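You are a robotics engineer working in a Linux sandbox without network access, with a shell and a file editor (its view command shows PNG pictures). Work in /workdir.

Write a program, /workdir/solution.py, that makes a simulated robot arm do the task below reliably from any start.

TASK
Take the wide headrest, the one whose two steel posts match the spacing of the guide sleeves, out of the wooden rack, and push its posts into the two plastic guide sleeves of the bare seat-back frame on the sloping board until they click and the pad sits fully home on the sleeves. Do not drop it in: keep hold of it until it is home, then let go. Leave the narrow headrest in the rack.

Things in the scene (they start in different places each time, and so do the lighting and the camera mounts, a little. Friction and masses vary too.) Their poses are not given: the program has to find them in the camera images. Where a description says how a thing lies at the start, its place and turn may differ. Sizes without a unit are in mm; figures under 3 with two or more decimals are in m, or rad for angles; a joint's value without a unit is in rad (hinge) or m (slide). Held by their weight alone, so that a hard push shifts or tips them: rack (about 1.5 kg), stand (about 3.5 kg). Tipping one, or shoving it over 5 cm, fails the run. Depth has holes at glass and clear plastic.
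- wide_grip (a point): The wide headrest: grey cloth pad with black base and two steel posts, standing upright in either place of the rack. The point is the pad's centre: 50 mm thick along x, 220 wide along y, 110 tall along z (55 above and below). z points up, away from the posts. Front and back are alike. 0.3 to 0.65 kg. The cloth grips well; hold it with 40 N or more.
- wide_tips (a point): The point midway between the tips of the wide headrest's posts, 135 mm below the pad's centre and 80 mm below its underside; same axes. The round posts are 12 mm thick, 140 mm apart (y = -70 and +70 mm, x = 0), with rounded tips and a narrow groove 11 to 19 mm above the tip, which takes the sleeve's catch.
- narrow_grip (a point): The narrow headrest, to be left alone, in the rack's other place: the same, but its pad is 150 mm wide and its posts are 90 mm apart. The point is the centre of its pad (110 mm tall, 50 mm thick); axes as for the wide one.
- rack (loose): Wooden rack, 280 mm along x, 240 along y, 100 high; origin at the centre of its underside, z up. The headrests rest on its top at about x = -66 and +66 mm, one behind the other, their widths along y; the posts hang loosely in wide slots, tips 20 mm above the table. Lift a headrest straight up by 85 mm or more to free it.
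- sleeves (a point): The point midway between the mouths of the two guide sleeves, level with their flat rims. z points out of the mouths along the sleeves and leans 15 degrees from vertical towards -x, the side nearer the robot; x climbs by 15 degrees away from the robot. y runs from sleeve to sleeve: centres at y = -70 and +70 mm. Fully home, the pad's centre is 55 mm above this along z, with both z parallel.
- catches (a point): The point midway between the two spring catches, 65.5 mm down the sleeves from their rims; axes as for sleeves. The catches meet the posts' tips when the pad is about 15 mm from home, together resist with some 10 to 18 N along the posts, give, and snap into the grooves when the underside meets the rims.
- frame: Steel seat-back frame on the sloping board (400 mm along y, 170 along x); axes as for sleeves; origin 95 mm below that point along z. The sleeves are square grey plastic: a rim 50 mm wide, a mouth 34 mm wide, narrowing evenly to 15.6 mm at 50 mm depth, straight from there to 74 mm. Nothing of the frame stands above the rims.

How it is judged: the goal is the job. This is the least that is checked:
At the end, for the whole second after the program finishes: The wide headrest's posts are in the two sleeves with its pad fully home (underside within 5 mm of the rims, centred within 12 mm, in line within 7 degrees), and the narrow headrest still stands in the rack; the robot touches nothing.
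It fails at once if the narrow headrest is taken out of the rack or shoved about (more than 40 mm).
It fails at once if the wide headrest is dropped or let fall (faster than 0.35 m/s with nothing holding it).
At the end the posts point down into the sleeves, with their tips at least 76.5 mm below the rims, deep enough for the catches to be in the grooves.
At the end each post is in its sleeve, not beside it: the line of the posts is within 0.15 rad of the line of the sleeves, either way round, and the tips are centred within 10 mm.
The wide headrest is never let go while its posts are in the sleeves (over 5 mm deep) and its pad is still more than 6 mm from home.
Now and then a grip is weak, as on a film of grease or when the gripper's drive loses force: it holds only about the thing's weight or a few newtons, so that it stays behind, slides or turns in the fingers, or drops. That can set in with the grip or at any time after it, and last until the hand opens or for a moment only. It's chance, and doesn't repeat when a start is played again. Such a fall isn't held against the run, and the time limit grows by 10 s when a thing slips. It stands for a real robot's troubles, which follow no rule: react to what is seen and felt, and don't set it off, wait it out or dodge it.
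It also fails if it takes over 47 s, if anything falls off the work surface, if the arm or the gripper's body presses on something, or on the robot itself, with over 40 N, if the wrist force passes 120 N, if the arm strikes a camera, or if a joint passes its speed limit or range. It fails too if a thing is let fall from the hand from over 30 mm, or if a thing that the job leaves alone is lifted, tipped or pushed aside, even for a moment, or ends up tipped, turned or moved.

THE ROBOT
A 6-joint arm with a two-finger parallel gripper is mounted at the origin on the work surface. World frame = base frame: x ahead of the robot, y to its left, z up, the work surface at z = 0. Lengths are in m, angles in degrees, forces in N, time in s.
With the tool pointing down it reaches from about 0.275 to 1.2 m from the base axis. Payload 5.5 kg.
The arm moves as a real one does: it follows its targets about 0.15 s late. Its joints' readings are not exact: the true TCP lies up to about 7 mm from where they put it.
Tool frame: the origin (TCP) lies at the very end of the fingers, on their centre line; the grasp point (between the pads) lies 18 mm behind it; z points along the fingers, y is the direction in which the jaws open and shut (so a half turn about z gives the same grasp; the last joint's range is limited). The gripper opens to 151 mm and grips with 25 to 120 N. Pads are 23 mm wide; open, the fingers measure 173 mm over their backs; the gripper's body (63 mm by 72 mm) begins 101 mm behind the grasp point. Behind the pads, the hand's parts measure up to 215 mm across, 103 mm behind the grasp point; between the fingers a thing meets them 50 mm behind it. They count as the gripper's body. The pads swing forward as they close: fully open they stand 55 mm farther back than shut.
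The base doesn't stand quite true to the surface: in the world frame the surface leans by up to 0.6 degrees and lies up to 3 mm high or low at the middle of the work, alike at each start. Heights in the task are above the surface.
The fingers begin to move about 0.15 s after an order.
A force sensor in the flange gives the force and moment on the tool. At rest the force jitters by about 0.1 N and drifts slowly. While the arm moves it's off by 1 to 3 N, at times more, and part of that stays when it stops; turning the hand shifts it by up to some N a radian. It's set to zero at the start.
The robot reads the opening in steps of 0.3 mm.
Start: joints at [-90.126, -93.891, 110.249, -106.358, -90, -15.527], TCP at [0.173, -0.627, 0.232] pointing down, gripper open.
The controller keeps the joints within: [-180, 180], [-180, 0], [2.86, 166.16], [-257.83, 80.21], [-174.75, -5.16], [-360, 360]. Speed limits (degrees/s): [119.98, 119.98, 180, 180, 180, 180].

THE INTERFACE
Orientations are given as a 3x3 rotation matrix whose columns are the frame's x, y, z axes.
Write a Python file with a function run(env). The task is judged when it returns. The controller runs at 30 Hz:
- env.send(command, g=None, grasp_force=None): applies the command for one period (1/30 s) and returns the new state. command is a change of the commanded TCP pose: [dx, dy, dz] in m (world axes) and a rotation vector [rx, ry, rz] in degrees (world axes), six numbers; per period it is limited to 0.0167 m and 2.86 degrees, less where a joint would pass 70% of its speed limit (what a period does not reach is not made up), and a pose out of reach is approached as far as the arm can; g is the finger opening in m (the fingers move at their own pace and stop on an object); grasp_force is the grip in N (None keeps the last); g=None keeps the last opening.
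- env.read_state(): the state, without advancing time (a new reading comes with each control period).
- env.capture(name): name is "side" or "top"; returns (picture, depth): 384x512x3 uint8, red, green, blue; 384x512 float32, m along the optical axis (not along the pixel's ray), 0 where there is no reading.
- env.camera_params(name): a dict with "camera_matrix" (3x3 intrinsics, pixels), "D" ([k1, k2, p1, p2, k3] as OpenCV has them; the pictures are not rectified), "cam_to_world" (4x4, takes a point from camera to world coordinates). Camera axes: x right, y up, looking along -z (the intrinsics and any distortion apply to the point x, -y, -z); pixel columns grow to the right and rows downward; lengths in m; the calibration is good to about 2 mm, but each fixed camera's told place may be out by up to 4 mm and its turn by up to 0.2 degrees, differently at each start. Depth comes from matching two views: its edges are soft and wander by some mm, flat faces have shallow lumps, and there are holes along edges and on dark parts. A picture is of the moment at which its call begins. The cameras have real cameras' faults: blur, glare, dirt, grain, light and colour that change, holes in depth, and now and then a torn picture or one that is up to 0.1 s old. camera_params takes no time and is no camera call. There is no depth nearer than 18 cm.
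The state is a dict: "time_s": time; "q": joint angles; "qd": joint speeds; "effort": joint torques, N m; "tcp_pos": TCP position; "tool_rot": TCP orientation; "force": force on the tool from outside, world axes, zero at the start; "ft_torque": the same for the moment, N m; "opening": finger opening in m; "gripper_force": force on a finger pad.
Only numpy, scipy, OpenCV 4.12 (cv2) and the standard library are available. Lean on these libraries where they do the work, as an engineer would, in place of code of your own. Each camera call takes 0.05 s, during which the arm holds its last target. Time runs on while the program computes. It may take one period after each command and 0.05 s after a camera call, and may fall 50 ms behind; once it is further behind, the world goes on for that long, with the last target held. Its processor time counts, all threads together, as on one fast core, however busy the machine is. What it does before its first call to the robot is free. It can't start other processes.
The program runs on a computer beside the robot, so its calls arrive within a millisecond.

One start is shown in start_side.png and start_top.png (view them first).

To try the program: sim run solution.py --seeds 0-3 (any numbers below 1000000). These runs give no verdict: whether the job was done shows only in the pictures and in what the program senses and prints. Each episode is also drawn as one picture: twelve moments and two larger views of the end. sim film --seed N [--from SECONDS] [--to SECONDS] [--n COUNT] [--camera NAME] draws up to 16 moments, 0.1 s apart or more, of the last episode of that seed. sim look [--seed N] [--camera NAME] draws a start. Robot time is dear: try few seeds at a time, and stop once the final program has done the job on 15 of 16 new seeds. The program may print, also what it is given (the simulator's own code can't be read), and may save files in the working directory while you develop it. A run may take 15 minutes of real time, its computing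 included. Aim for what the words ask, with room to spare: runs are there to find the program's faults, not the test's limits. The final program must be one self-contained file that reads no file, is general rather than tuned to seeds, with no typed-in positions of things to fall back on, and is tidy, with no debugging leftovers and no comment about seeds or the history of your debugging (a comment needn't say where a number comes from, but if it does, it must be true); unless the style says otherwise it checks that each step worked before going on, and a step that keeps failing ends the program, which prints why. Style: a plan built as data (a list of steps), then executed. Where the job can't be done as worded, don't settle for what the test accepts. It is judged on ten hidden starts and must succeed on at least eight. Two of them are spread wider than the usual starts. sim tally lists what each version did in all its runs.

View /workdir/start_side.png

View /workdir/start_top.png

```bash
cd /workdir; ls -la; sim --help; nproc; python3 -c "import cv2, scipy, numpy; print(cv2.__version__, scipy.__version__, numpy.__version__)"; python3 -c "import matplotlib"
```

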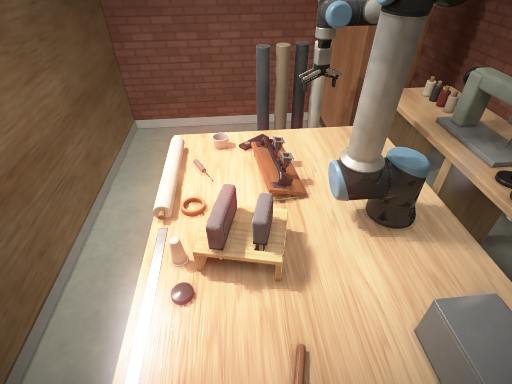

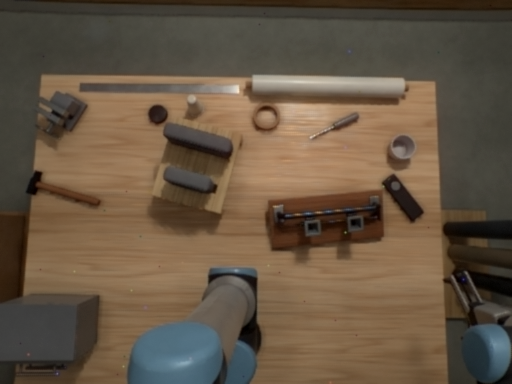

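```text
total 436
drwxr-xr-x  3 agent agent   4096 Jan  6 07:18 .
drwxr-xr-x 23 root  root    4096 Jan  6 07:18 ..
drwxr-xr-x  2 agent agent   4096 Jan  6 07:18 pics
-rw-r--r--  1 agent agent 227922 Jan  1  1970 start_side.png
-rw-r--r--  1 agent agent 202504 Jan  1  1970 start_top.png
usage: sim [-h] {run,look,film,tally} ...

positional arguments:
  {run,look,film,tally}

options:
  -h, --help            show this help message and exit
4
4.12.0 1.16.1 2.3.5
Traceback (most recent call last):
  File "<string>", line 1, in <module>
    import matplotlib
ModuleNotFoundError: No module named 'matplotlib'
```

```bash
cd /workdir; sim run --help; sim look --help; sim film --help; ls pics
cat > grab.py <<'E'
import numpy as np, pickle, time
def run(env):
    out={'s':env.read_state()}
    for n in ('top','side'):
        out[n]=[env.capture(n) for _ in range(4)]
        out[n+'_p']=env.camera_params(n)
    print(out['s'], out['top_p'], out['side_p'])
    pickle.dump(out,open('/workdir/data/g_%d.pkl'%int(time.time()*1000),'wb'))
E
mkdir -p data; sim run grab.py --seeds 0-0; ls data pics
```

```text
usage: sim run [-h] [--seeds SEEDS] [--film] program

positional arguments:
  program

options:
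  -h, --help     show this help message and exit
  --seeds SEEDS
  --film
usage: sim look [-h] [--seed SEED] [--camera CAMERA]

options:
  -h, --help       show this help message and exit
  --seed SEED
  --camera CAMERA
usage: sim film [-h] [--seed SEED] [--from START] [--to STOP] [--n N]
                [--camera CAMERA]

options:
  -h, --help       show this help message and exit
  --seed SEED
  --from START
  --to STOP
  --n N
  --camera CAMERA
seed 0: ran (1.7 s)
  peaks (forces smoothed over 0.04 s; joint_speed as a share of its limit): {'wrist_N': 0.04, 'joint_speed': 0.0}
  printed:
    {'time_s': 0.0, 'q': array([ -90.12633157,  -93.89062097,  110.24866101, -106.35812989,
            -90.00029997,  -15.52733758]), 'qd': array([ 0.04417938, -0.03082174, -0.0594489 , -0.10076243, -0.06129954,
           -0.01006434]), 'effort': array([-5.21837500e-01, -4.03167024e+01, -4.71491541e+01, -4.53650306e+00,
           -5.25911054e-02,  1.25521157e-02]), 'tcp_pos': array([ 0.17261657, -0.62667569,  0.23200969]), 'tool_rot': array([[ 2.65573045e-01, -9.64090741e-01, -5.23887815e-06],
           [-9.64090741e-01, -2.65573045e-01, -1.55664383e-06],
           [ 1.09441081e-07,  5.46415656e-06, -1.00000000e+00]]), 'force': array([0., 0., 0.]), 'ft_torque': array([-6.95759957e-05, -9.78956488e-04,  5.92180961e-04]), 'gripper_force': 0.0, 'opening': 0.15072000000000002} {'camera_matrix': array([[348.82133333,   0.        , 255.5       ],
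           [  0.        , 348.82133333, 191.5       ],
           [  0.        ,   0.        ,   1.        ]]), 'D': array([-0.05,  0.06,  0.  ,  0.  ,  0.  ]), 'cam_to_world': array([[ 0.01251655,  0.99358469, -0.11239577,  0.37559059],
           [-0.99990854,  0.01186106, -0.00649875, -0.06065963],
           [-0.00512393,  0.11246683,  0.99364227,  1.2585411 ],
           [ 0.        ,  0.        ,  0.        ,  1.        ]])} {'camera_matrix': array([[305.52,   0.  , 260.46],
           [  0.  , 305.52, 193.34],
           [  0.  ,   0.  ,   1.  ]]), 'D': array([0., 0., 0., 0., 0.]), 'cam_to_world': array([[-0.99629388, -0.0633137 ,  0.05822275,  0.5768596 ],
           [ 0.08500363, -0.62125701,  0.77898274,  0.84664946],
           [-0.01314899,  0.78104488,  0.62433644,  0.83405011],
           [ 0.        ,  0.        ,  0.        ,  1.        ]])}
1 run
data:
g_1799219908718.pkl

pics:
```

```bash
cd /workdir; sed -i 's/^    print.*$//' grab.py; sim run grab.py --seeds 1-7 | grep seed; ls data pics
cat > view.py <<'E'
import pickle,glob,cv2,numpy as np
fs=sorted(glob.glob('data/g_*.pkl'))
for cam in('top','side'):
    ims=[pickle.load(open(f,'rb'))[cam][0][0][...,::-1] for f in fs[:8]]
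    ims.append(ims[0]*0)
    cv2.imwrite(f'pics/all_{cam}.png',np.vstack([np.hstack(ims[i*3:i*3+3]) for i in range(3)]))
E
python3 view.py
```

View /workdir/pics/all_top.png

View /workdir/pics/all_side.png

```text
seed 1: ran (1.7 s)
seed 2: ran (1.7 s)
seed 3: ran (1.7 s)
seed 4: ran (1.7 s)
seed 5: ran (1.7 s)
seed 6: ran (1.7 s)
seed 7: ran (1.7 s)
data:
g_1799219908718.pkl
g_1799219925975.pkl
g_1799219926293.pkl
g_1799219926317.pkl
g_1799219926599.pkl
g_1799219930642.pkl
g_1799219930915.pkl
g_1799219930969.pkl

pics:
```

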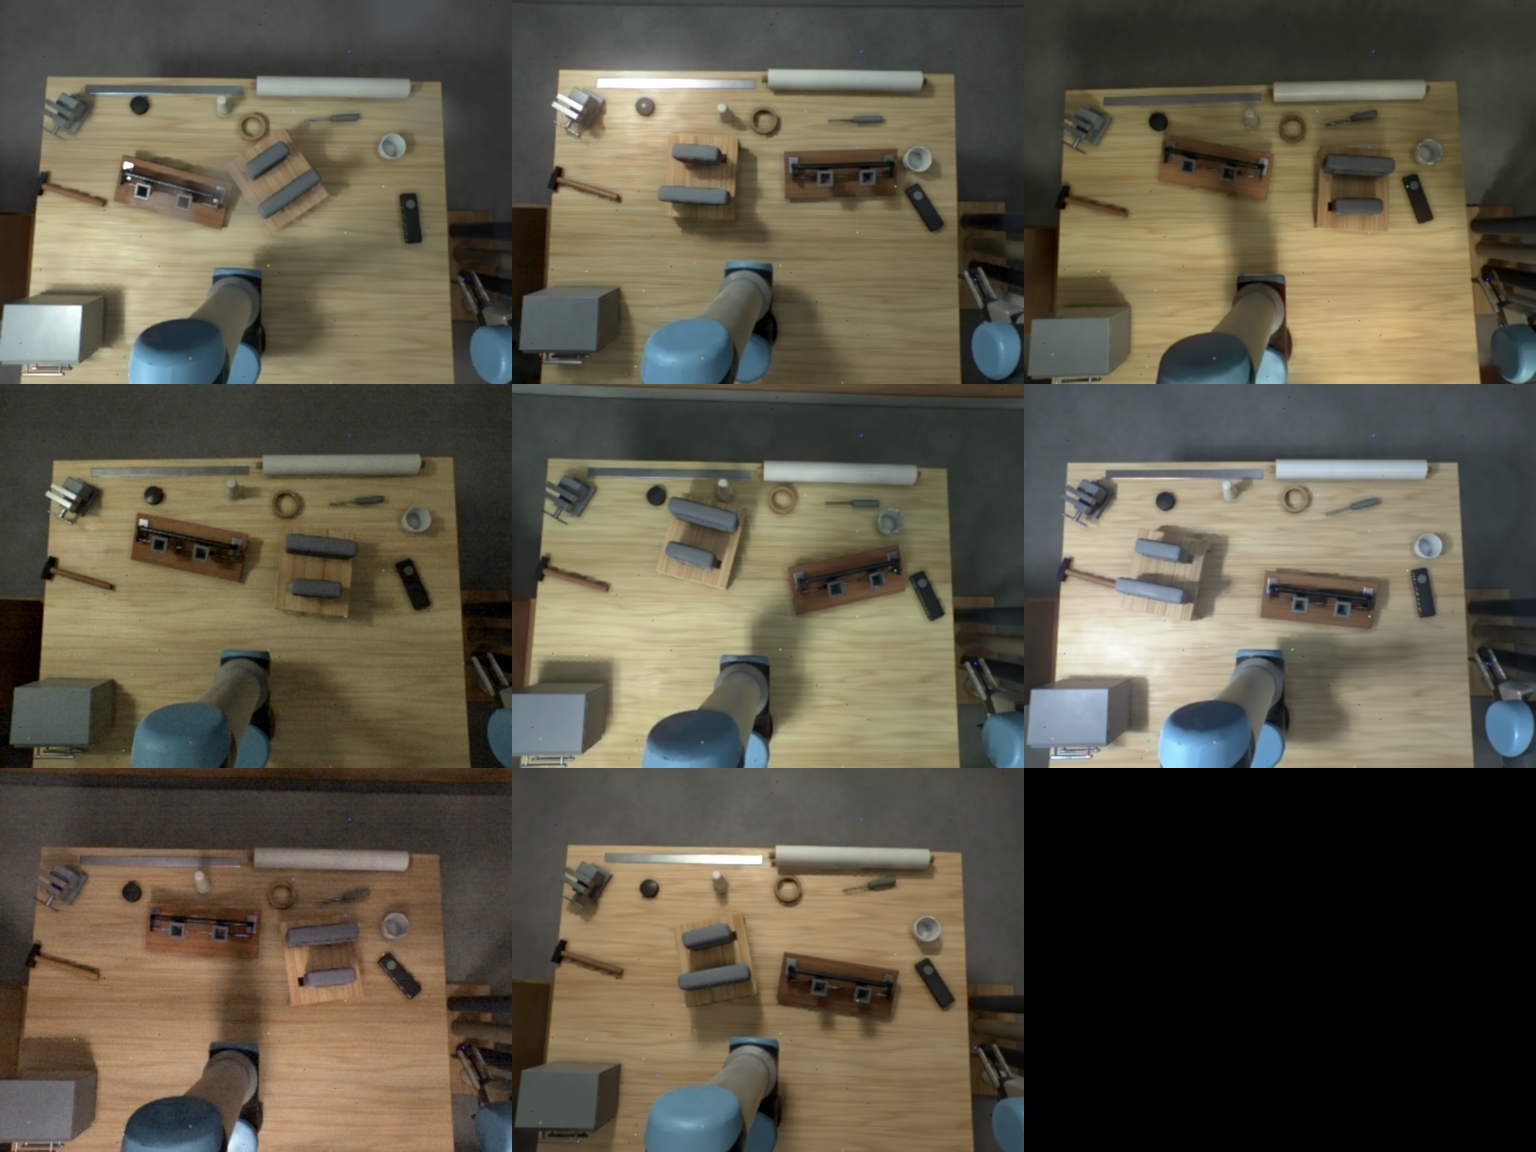

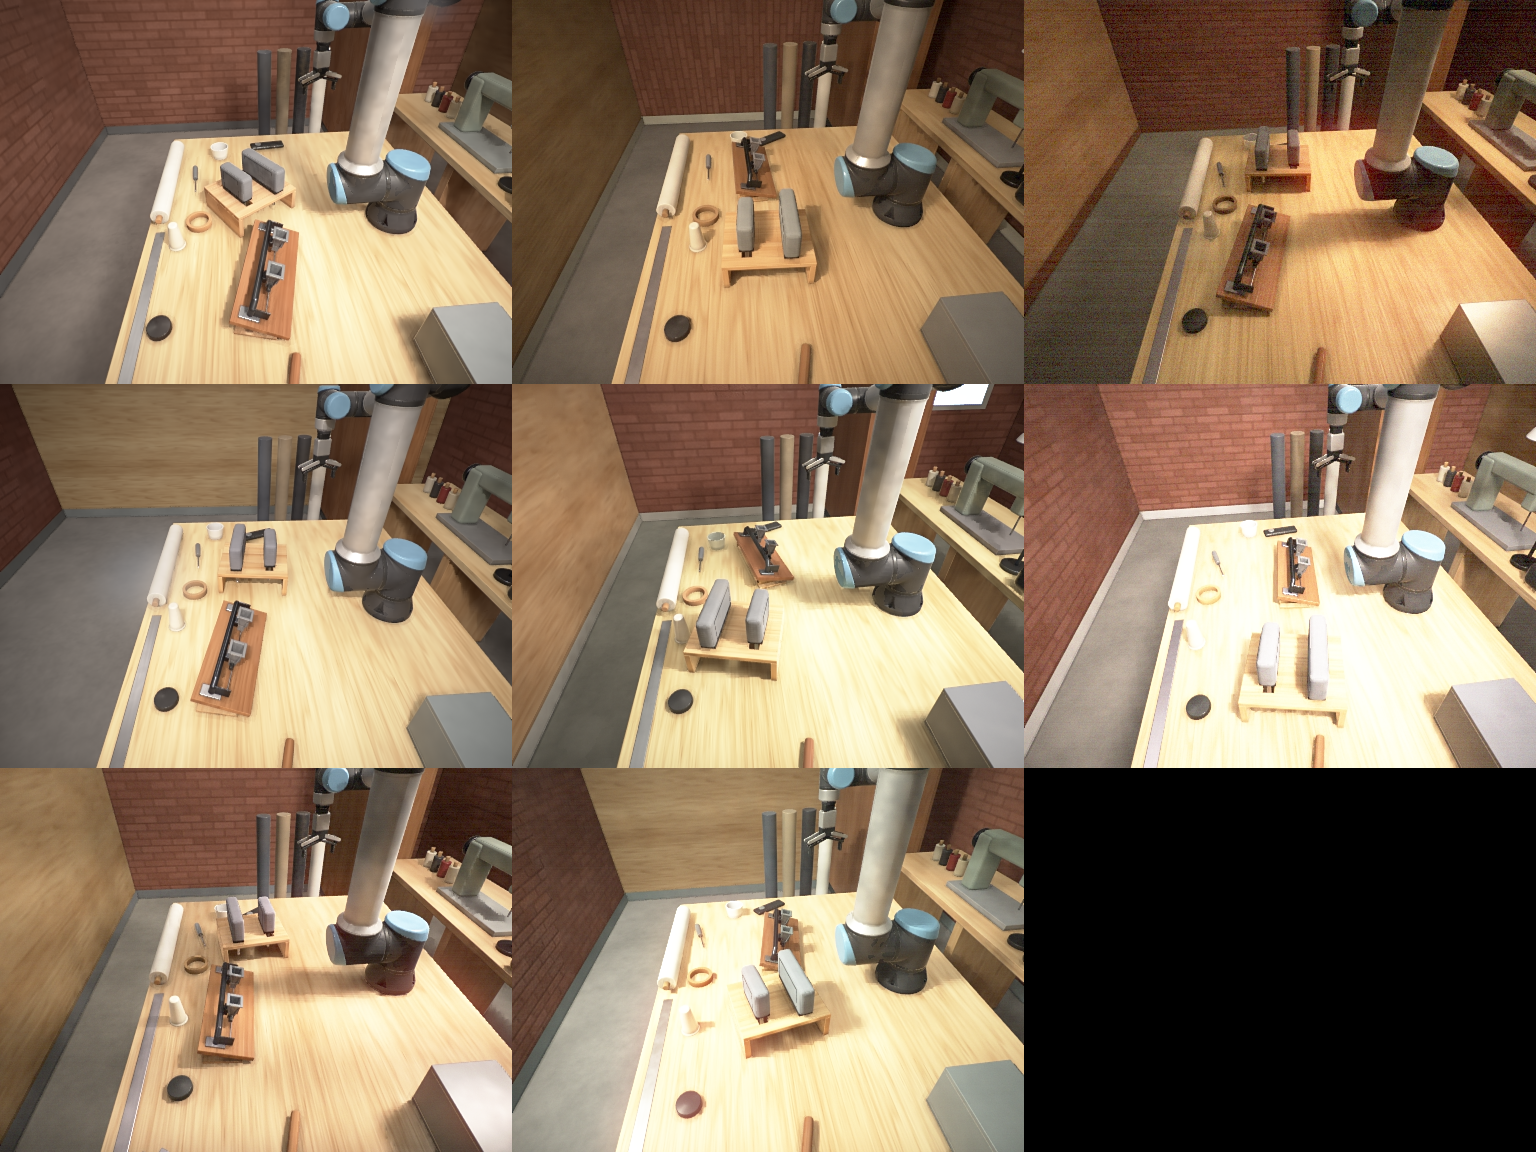

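```bash
cd /workdir; cat > common.py <<'E'
import pickle,glob,cv2,numpy as np
fs=sorted(glob.glob('data/g_*.pkl'))
def load(i): return pickle.load(open(fs[i],'rb'))
def cloud(d,p):
    h,w=d.shape
    uv=np.stack(np.meshgrid(np.arange(w),np.arange(h)),-1).reshape(-1,1,2).astype(np.float64)
    n=cv2.undistortPoints(uv,p['camera_matrix'],p['D']).reshape(h,w,2)
    P=np.stack([n[...,0]*d,-n[...,1]*d,-d],-1)
    T=p['cam_to_world']
    return P@T[:3,:3].T+T[:3,3]
def med(fr):
    D=np.array([f[1] for f in fr]); D[D==0]=np.nan
    import warnings; warnings.simplefilter('ignore')
    return np.nan_to_num(np.nanmedian(D,0))
def cm(z,lo,hi,valid):
    c=cv2.applyColorMap(np.clip((z-lo)/(hi-lo)*255,0,255).astype(np.uint8),cv2.COLORMAP_TURBO); c[~valid]=0; return c
E
cat > v2.py <<'E'
from common import *
for cam,sl in(('top',np.s_[115:245,100:410]),('side',np.s_[120:350,170:330])):
  rows=[]
  for i in (0,1,4):
    g=load(i); d=med(g[cam]); P=cloud(d,g[cam+'_p'])
    im=np.mean([f[0] for f in g[cam]],0).astype(np.uint8)[...,::-1]
    d0=g[cam][0][1]
    a=[im[sl],cm(P[...,2],0,.23,d>0)[sl]]
    rows.append(cv2.resize(np.hstack(a) if cam=='top' else np.vstack(a),None,fx=3,fy=3,interpolation=cv2.INTER_NEAREST))
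    D=np.array([f[1] for f in g[cam]])[:,sl[0],sl[1]]; ok=(D>0).all(0); print(cam,np.median(D.std(0)[ok]))
  cv2.imwrite(f'pics/z_{cam}.png',np.vstack(rows) if cam=='top' else np.hstack(rows))
E
python3 v2.py
```

View /workdir/pics/z_top.png

View /workdir/pics/z_side.png

```text
top 0.0025864686
top 0.0025957867
top 0.002559732
side 0.002447348
side 0.0023062064
side 0.0023954401
```

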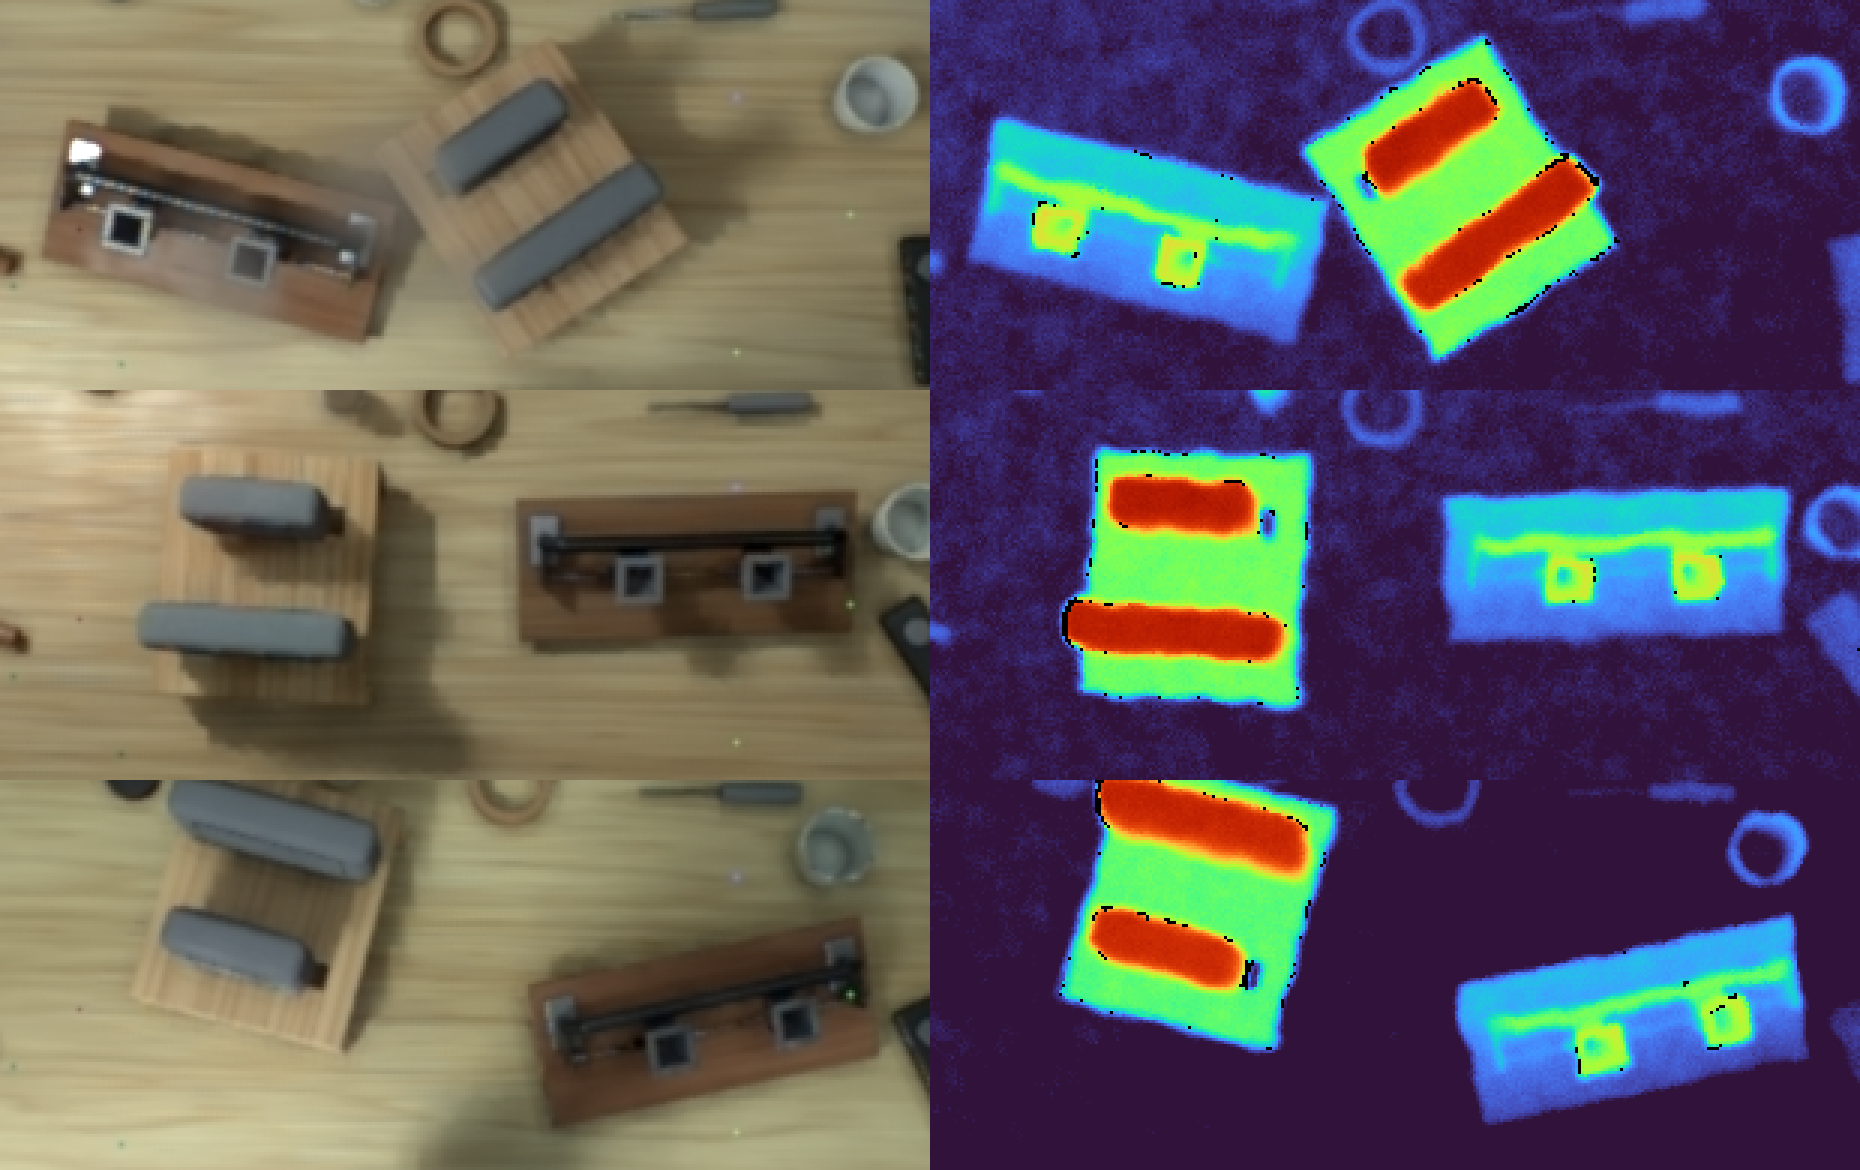

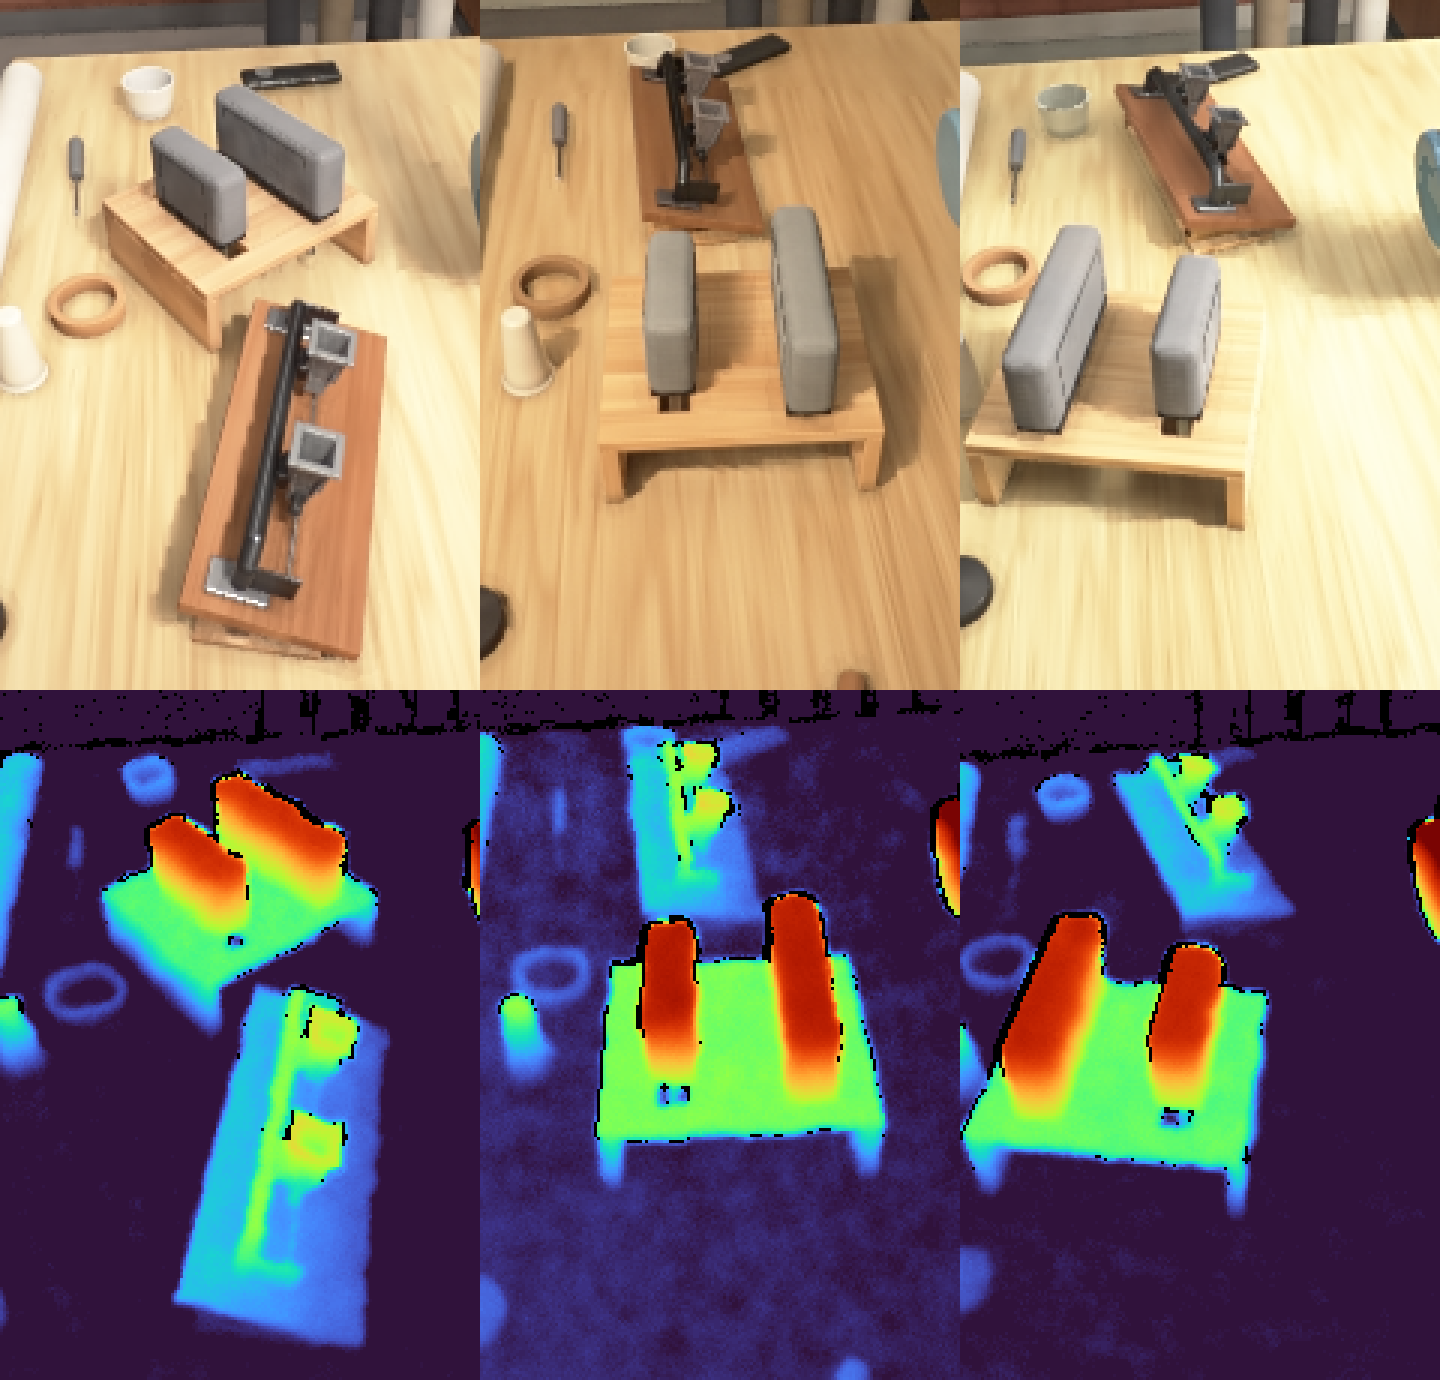

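```bash
cd /workdir; cat > v3.py <<'E'
from common import *
np.set_printoptions(precision=4,suppress=True)
def plane(Q,tol=(.02,.01,.005,.005)):
    k=np.ones(len(Q),bool); A=np.c_[Q[:,0]-.5,Q[:,1],np.ones(len(Q))]
    for t in tol:
        c=np.linalg.lstsq(A[k],Q[k,2],rcond=None)[0]; k=abs(A@c-Q[:,2])<t
    return c,np.std((A@c-Q[:,2])[k])
ims=[]
for i in range(8):
  g=load(i)
  for cam in('top','side'):
    d=med(g[cam]); P=cloud(d,g[cam+'_p'])
    m=(d>0)&(P[...,0]>.15)&(P[...,0]<.8)&(abs(P[...,1])<.55)
    Q=P[m]; c,s=plane(Q[abs(Q[:,2])<.03])
    h=Q[:,2]-(c[0]*(Q[:,0]-.5)+c[1]*Q[:,1]+c[2])
    print(i,cam,np.degrees(c[:2]),round(c[2]*1e3,1),round(s*1e3,1),'rack',np.median(h[abs(h-.1)<.008]).round(4),'pad',np.median(h[abs(h-.21)<.008]).round(4), [round(float(np.median((f[1]-d)[m&(f[1]>0)]))*1e3,1) for f in g[cam]])
    if i<3:
      H=P[...,2]-(c[0]*(P[...,0]-.5)+c[1]*P[...,1]+c[2]); ims.append(cm(H,-.01,.01,d>0))
cv2.imwrite('pics/res.png',np.vstack([np.hstack(ims[0::2]),np.hstack(ims[1::2])]))
E
python3 v3.py
```

View /workdir/pics/res.png

```text
0 top [0.4335 0.268 ] 3.0 2.1 rack 0.1004 pad 0.2079 [0.0, 0.0, 0.0, 0.0]
0 side [0.3417 0.278 ] -4.8 1.8 rack 0.0999 pad 0.2073 [-0.0, 0.0, 0.0, 0.0]
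1 top [0.4917 0.0676] 2.1 2.1 rack 0.0998 pad 0.2089 [0.0, -0.0, 0.0, -0.0]
1 side [0.5913 0.1181] 3.9 1.8 rack 0.0992 pad 0.2081 [0.0, -0.0, 0.0, 0.0]
2 top [0.5569 0.3373] -2.5 2.2 rack 0.0992 pad 0.2085 [0.0, 0.0, 0.0, 0.0]
2 side [0.4677 0.2708] -5.6 1.8 rack 0.0994 pad 0.2081 [0.0, 0.0, 0.0, 0.0]
3 top [0.5778 0.3444] -2.5 2.1 rack 0.1 pad 0.2089 [0.0, 0.0, 0.0, -0.0]
3 side [0.7738 0.2637] -1.9 1.8 rack 0.1 pad 0.2077 [-0.1, 0.0, 0.0, 0.0]
4 top [0.5338 0.4549] -5.5 2.2 rack 0.1006 pad 0.2088 [-0.0, 0.0, 0.0, 0.0]
4 side [0.4449 0.2768] -2.8 1.8 rack 0.0998 pad 0.2086 [0.0, 0.0, 0.0, -0.0]
5 top [0.5476 0.2761] -1.8 2.1 rack 0.0991 pad 0.2079 [0.0, -0.0, 0.0, -0.0]
5 side [0.5949 0.3797] -3.0 1.9 rack 0.1001 pad 0.2094 [0.0, -0.0, 0.0, 0.0]
6 top [0.6041 0.1848] -7.0 2.1 rack 0.1001 pad 0.2093 [0.0, 0.0, 0.0, 0.0]
6 side [0.6907 0.1718] 3.1 1.9 rack 0.1 pad 0.2076 [0.0, 0.0, 0.0, 0.0]
7 top [0.6751 0.2526] -0.4 2.1 rack 0.1001 pad 0.2085 [0.0, -0.0, 0.0, 0.0]
7 side [0.5438 0.2123] -5.6 1.8 rack 0.1 pad 0.2096 [-0.0, -0.0, 0.1, 0.0]
```

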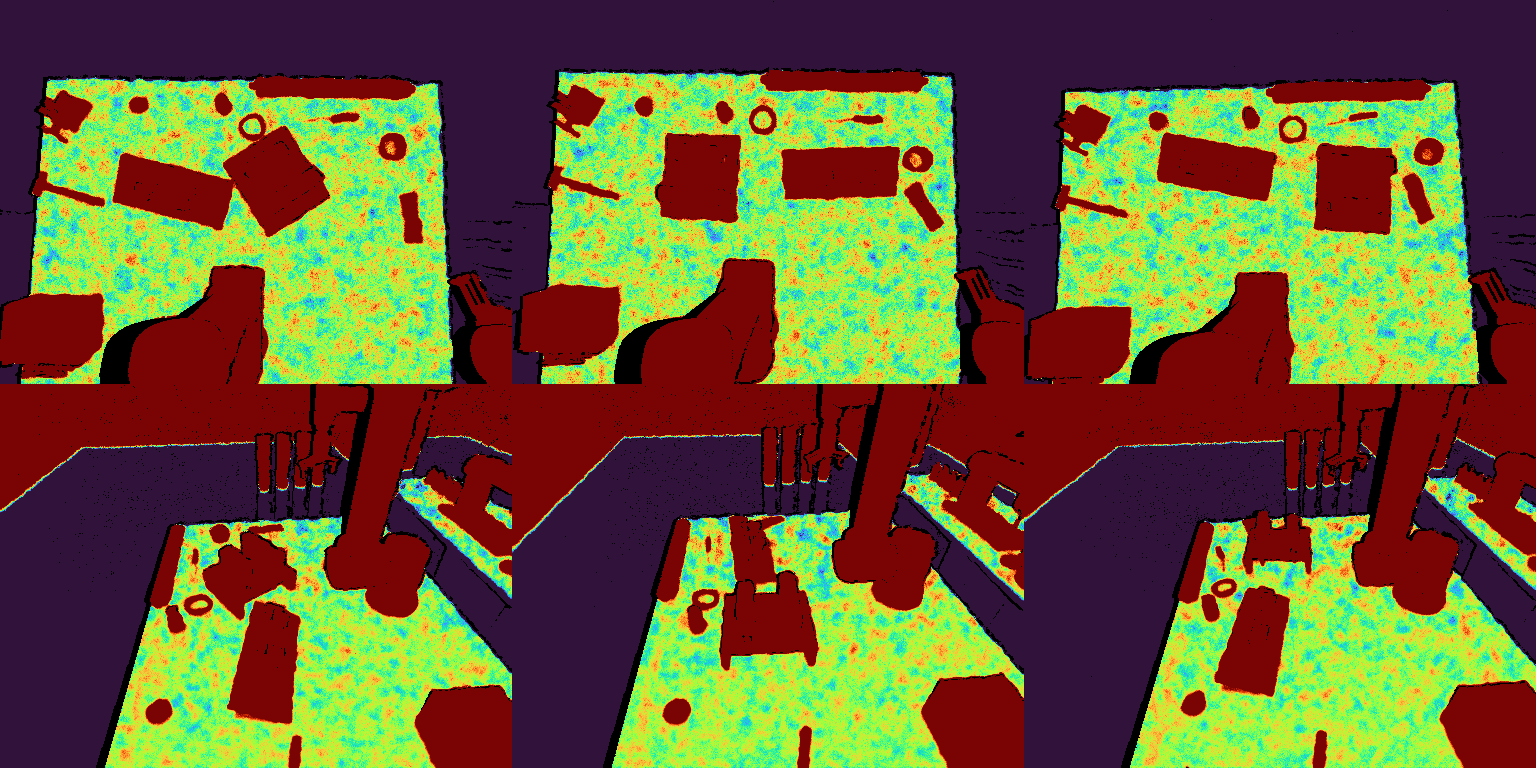

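```bash
cd /workdir; cat > v4.py <<'E'
from common import *
from scipy.interpolate import griddata
from scipy import ndimage as ni
np.set_printoptions(precision=4,suppress=True,linewidth=200)
def plane(Q,tol=(.02,.01,.005,.005)):
    k=np.ones(len(Q),bool); A=np.c_[Q[:,0],Q[:,1],np.ones(len(Q))]
    for t in tol:
        c=np.linalg.lstsq(A[k],Q[k,2],rcond=None)[0]; k=abs(A@c-Q[:,2])<t
    return c
out=[];HS=[]
for i in range(8):
    g=load(i); p=g['top_p']; d=med(g['top']); P=cloud(d,p)
    m=(d>0)&(P[...,0]>.15)&(P[...,0]<.8)&(abs(P[...,1])<.55)
    Q=P[m]; c=plane(Q[abs(Q[:,2])<.03]); H=P[...,2]-P[...,0]*c[0]-P[...,1]*c[1]-c[2]
    k=(m&(H>.126)&(H<.16)&(P[...,0]>.3)).astype(np.uint8); k[cv2.dilate((H>.17).astype(np.uint8)*m,np.ones((11,11)))>0]=0
    k=cv2.morphologyEx(cv2.morphologyEx(k,cv2.MORPH_CLOSE,np.ones((3,3))),cv2.MORPH_OPEN,np.ones((3,3)))
    k=ni.binary_fill_holes(k).astype(np.uint8)
    n,l,st,ce=cv2.connectedComponentsWithStats(k); o=np.argsort(-st[1:,4])[:2]+1
    cs=[P[(l==j)&m].mean(0) for j in o]; cs.sort(key=lambda a:a[1]); y=cs[1]-cs[0]; print(i,np.linalg.norm(y),np.mean(cs,0),np.percentile(H[np.isin(l,o)&m],[50,90]))
    y[2]=0;y/=np.linalg.norm(y); x=np.cross(y,[0,0,1]); C=np.mean(cs,0); C[2]=.142+c@[C[0],C[1],1]
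    a=np.radians(15); X=x*np.cos(a)+np.array([0,0,np.sin(a)])
    gx,gy=np.meshgrid(np.arange(.12,-.1,-.001),np.arange(.22,-.22,-.001),indexing='ij')
    W=C+gx[...,None]*X+gy[...,None]*y
    row=[]
    for cam in('top','side'):
        pp=g[cam+'_p'];T=np.linalg.inv(pp['cam_to_world']); Pc=(W@T[:3,:3].T+T[:3,3])*[1,-1,-1]
        uv=cv2.projectPoints(Pc.reshape(-1,3),np.zeros(3),np.zeros(3),pp['camera_matrix'],pp['D'])[0].reshape(*gx.shape,2).astype(np.float32)
        im=np.mean([f[0] for f in g[cam]],0).astype(np.uint8)[...,::-1].copy()
        row.append(cv2.remap(im,uv,None,cv2.INTER_CUBIC))
    Q=P[m]-C; h=griddata(np.c_[Q@x,Q@y],H[m],(gx,gy),'linear'); HS.append(h)
    row.append(cm(np.nan_to_num(h),0,.16,h>-1)); out.append(np.hstack(row))
cv2.imwrite('pics/o.png',np.vstack(out))
h=np.nanmedian(HS,0)*1e3
for j in (220,150,90,50,20): print(220-j,np.round(h[::5,j]).astype(int))
print(np.round(h[120,::5]).astype(int)); print(np.round(h[40,::5]).astype(int))
E
python3 v4.py
```

View /workdir/pics/o.png

```text
0 0.14130208809295408 [0.4926 0.2638 0.1343] [0.1295 0.1337]
1 0.13928254286706931 [ 0.5451 -0.3327  0.1334] [0.131  0.1357]
Traceback (most recent call last):
  File "/workdir/v4.py", line 19, in <module>
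    cs=[P[(l==j)&m].mean(0) for j in o]; cs.sort(key=lambda a:a[1]); y=cs[1]-cs[0]; print(i,np.linalg.norm(y),np.mean(cs,0),np.percentile(H[np.isin(l,o)&m],[50,90]))
                                                                       ~~^^^
IndexError: list index out of range
```

```text
The path /workdir/pics/o.png does not exist. Please provide a valid path.
```

```bash
cd /workdir; sed -i 's/(H>.126)/(H>.119)/; s/C\[2\]=.142/C[2]=.135/; s/np.ones((3,3))),cv2.MORPH_OPEN,np.ones((3,3)))/np.ones((3,3))),cv2.MORPH_OPEN,np.ones((1,1)))/; s/k=ni.binary_fill_holes(k).astype(np.uint8)/k=cv2.morphologyEx(ni.binary_fill_holes(k).astype(np.uint8),cv2.MORPH_OPEN,np.ones((7,7)))/' v4.py; python3 v4.py
```

View /workdir/pics/o.png

```text
0 0.14077083061302756 [0.4859 0.2526 0.1235] [0.1229 0.1299]
Traceback (most recent call last):
  File "/workdir/v4.py", line 19, in <module>
    cs=[P[(l==j)&m].mean(0) for j in o]; cs.sort(key=lambda a:a[1]); y=cs[1]-cs[0]; print(i,np.linalg.norm(y),np.mean(cs,0),np.percentile(H[np.isin(l,o)&m],[50,90]))
                                                                       ~~^^^
IndexError: list index out of range
```

```text
The path /workdir/pics/o.png does not exist. Please provide a valid path.
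```

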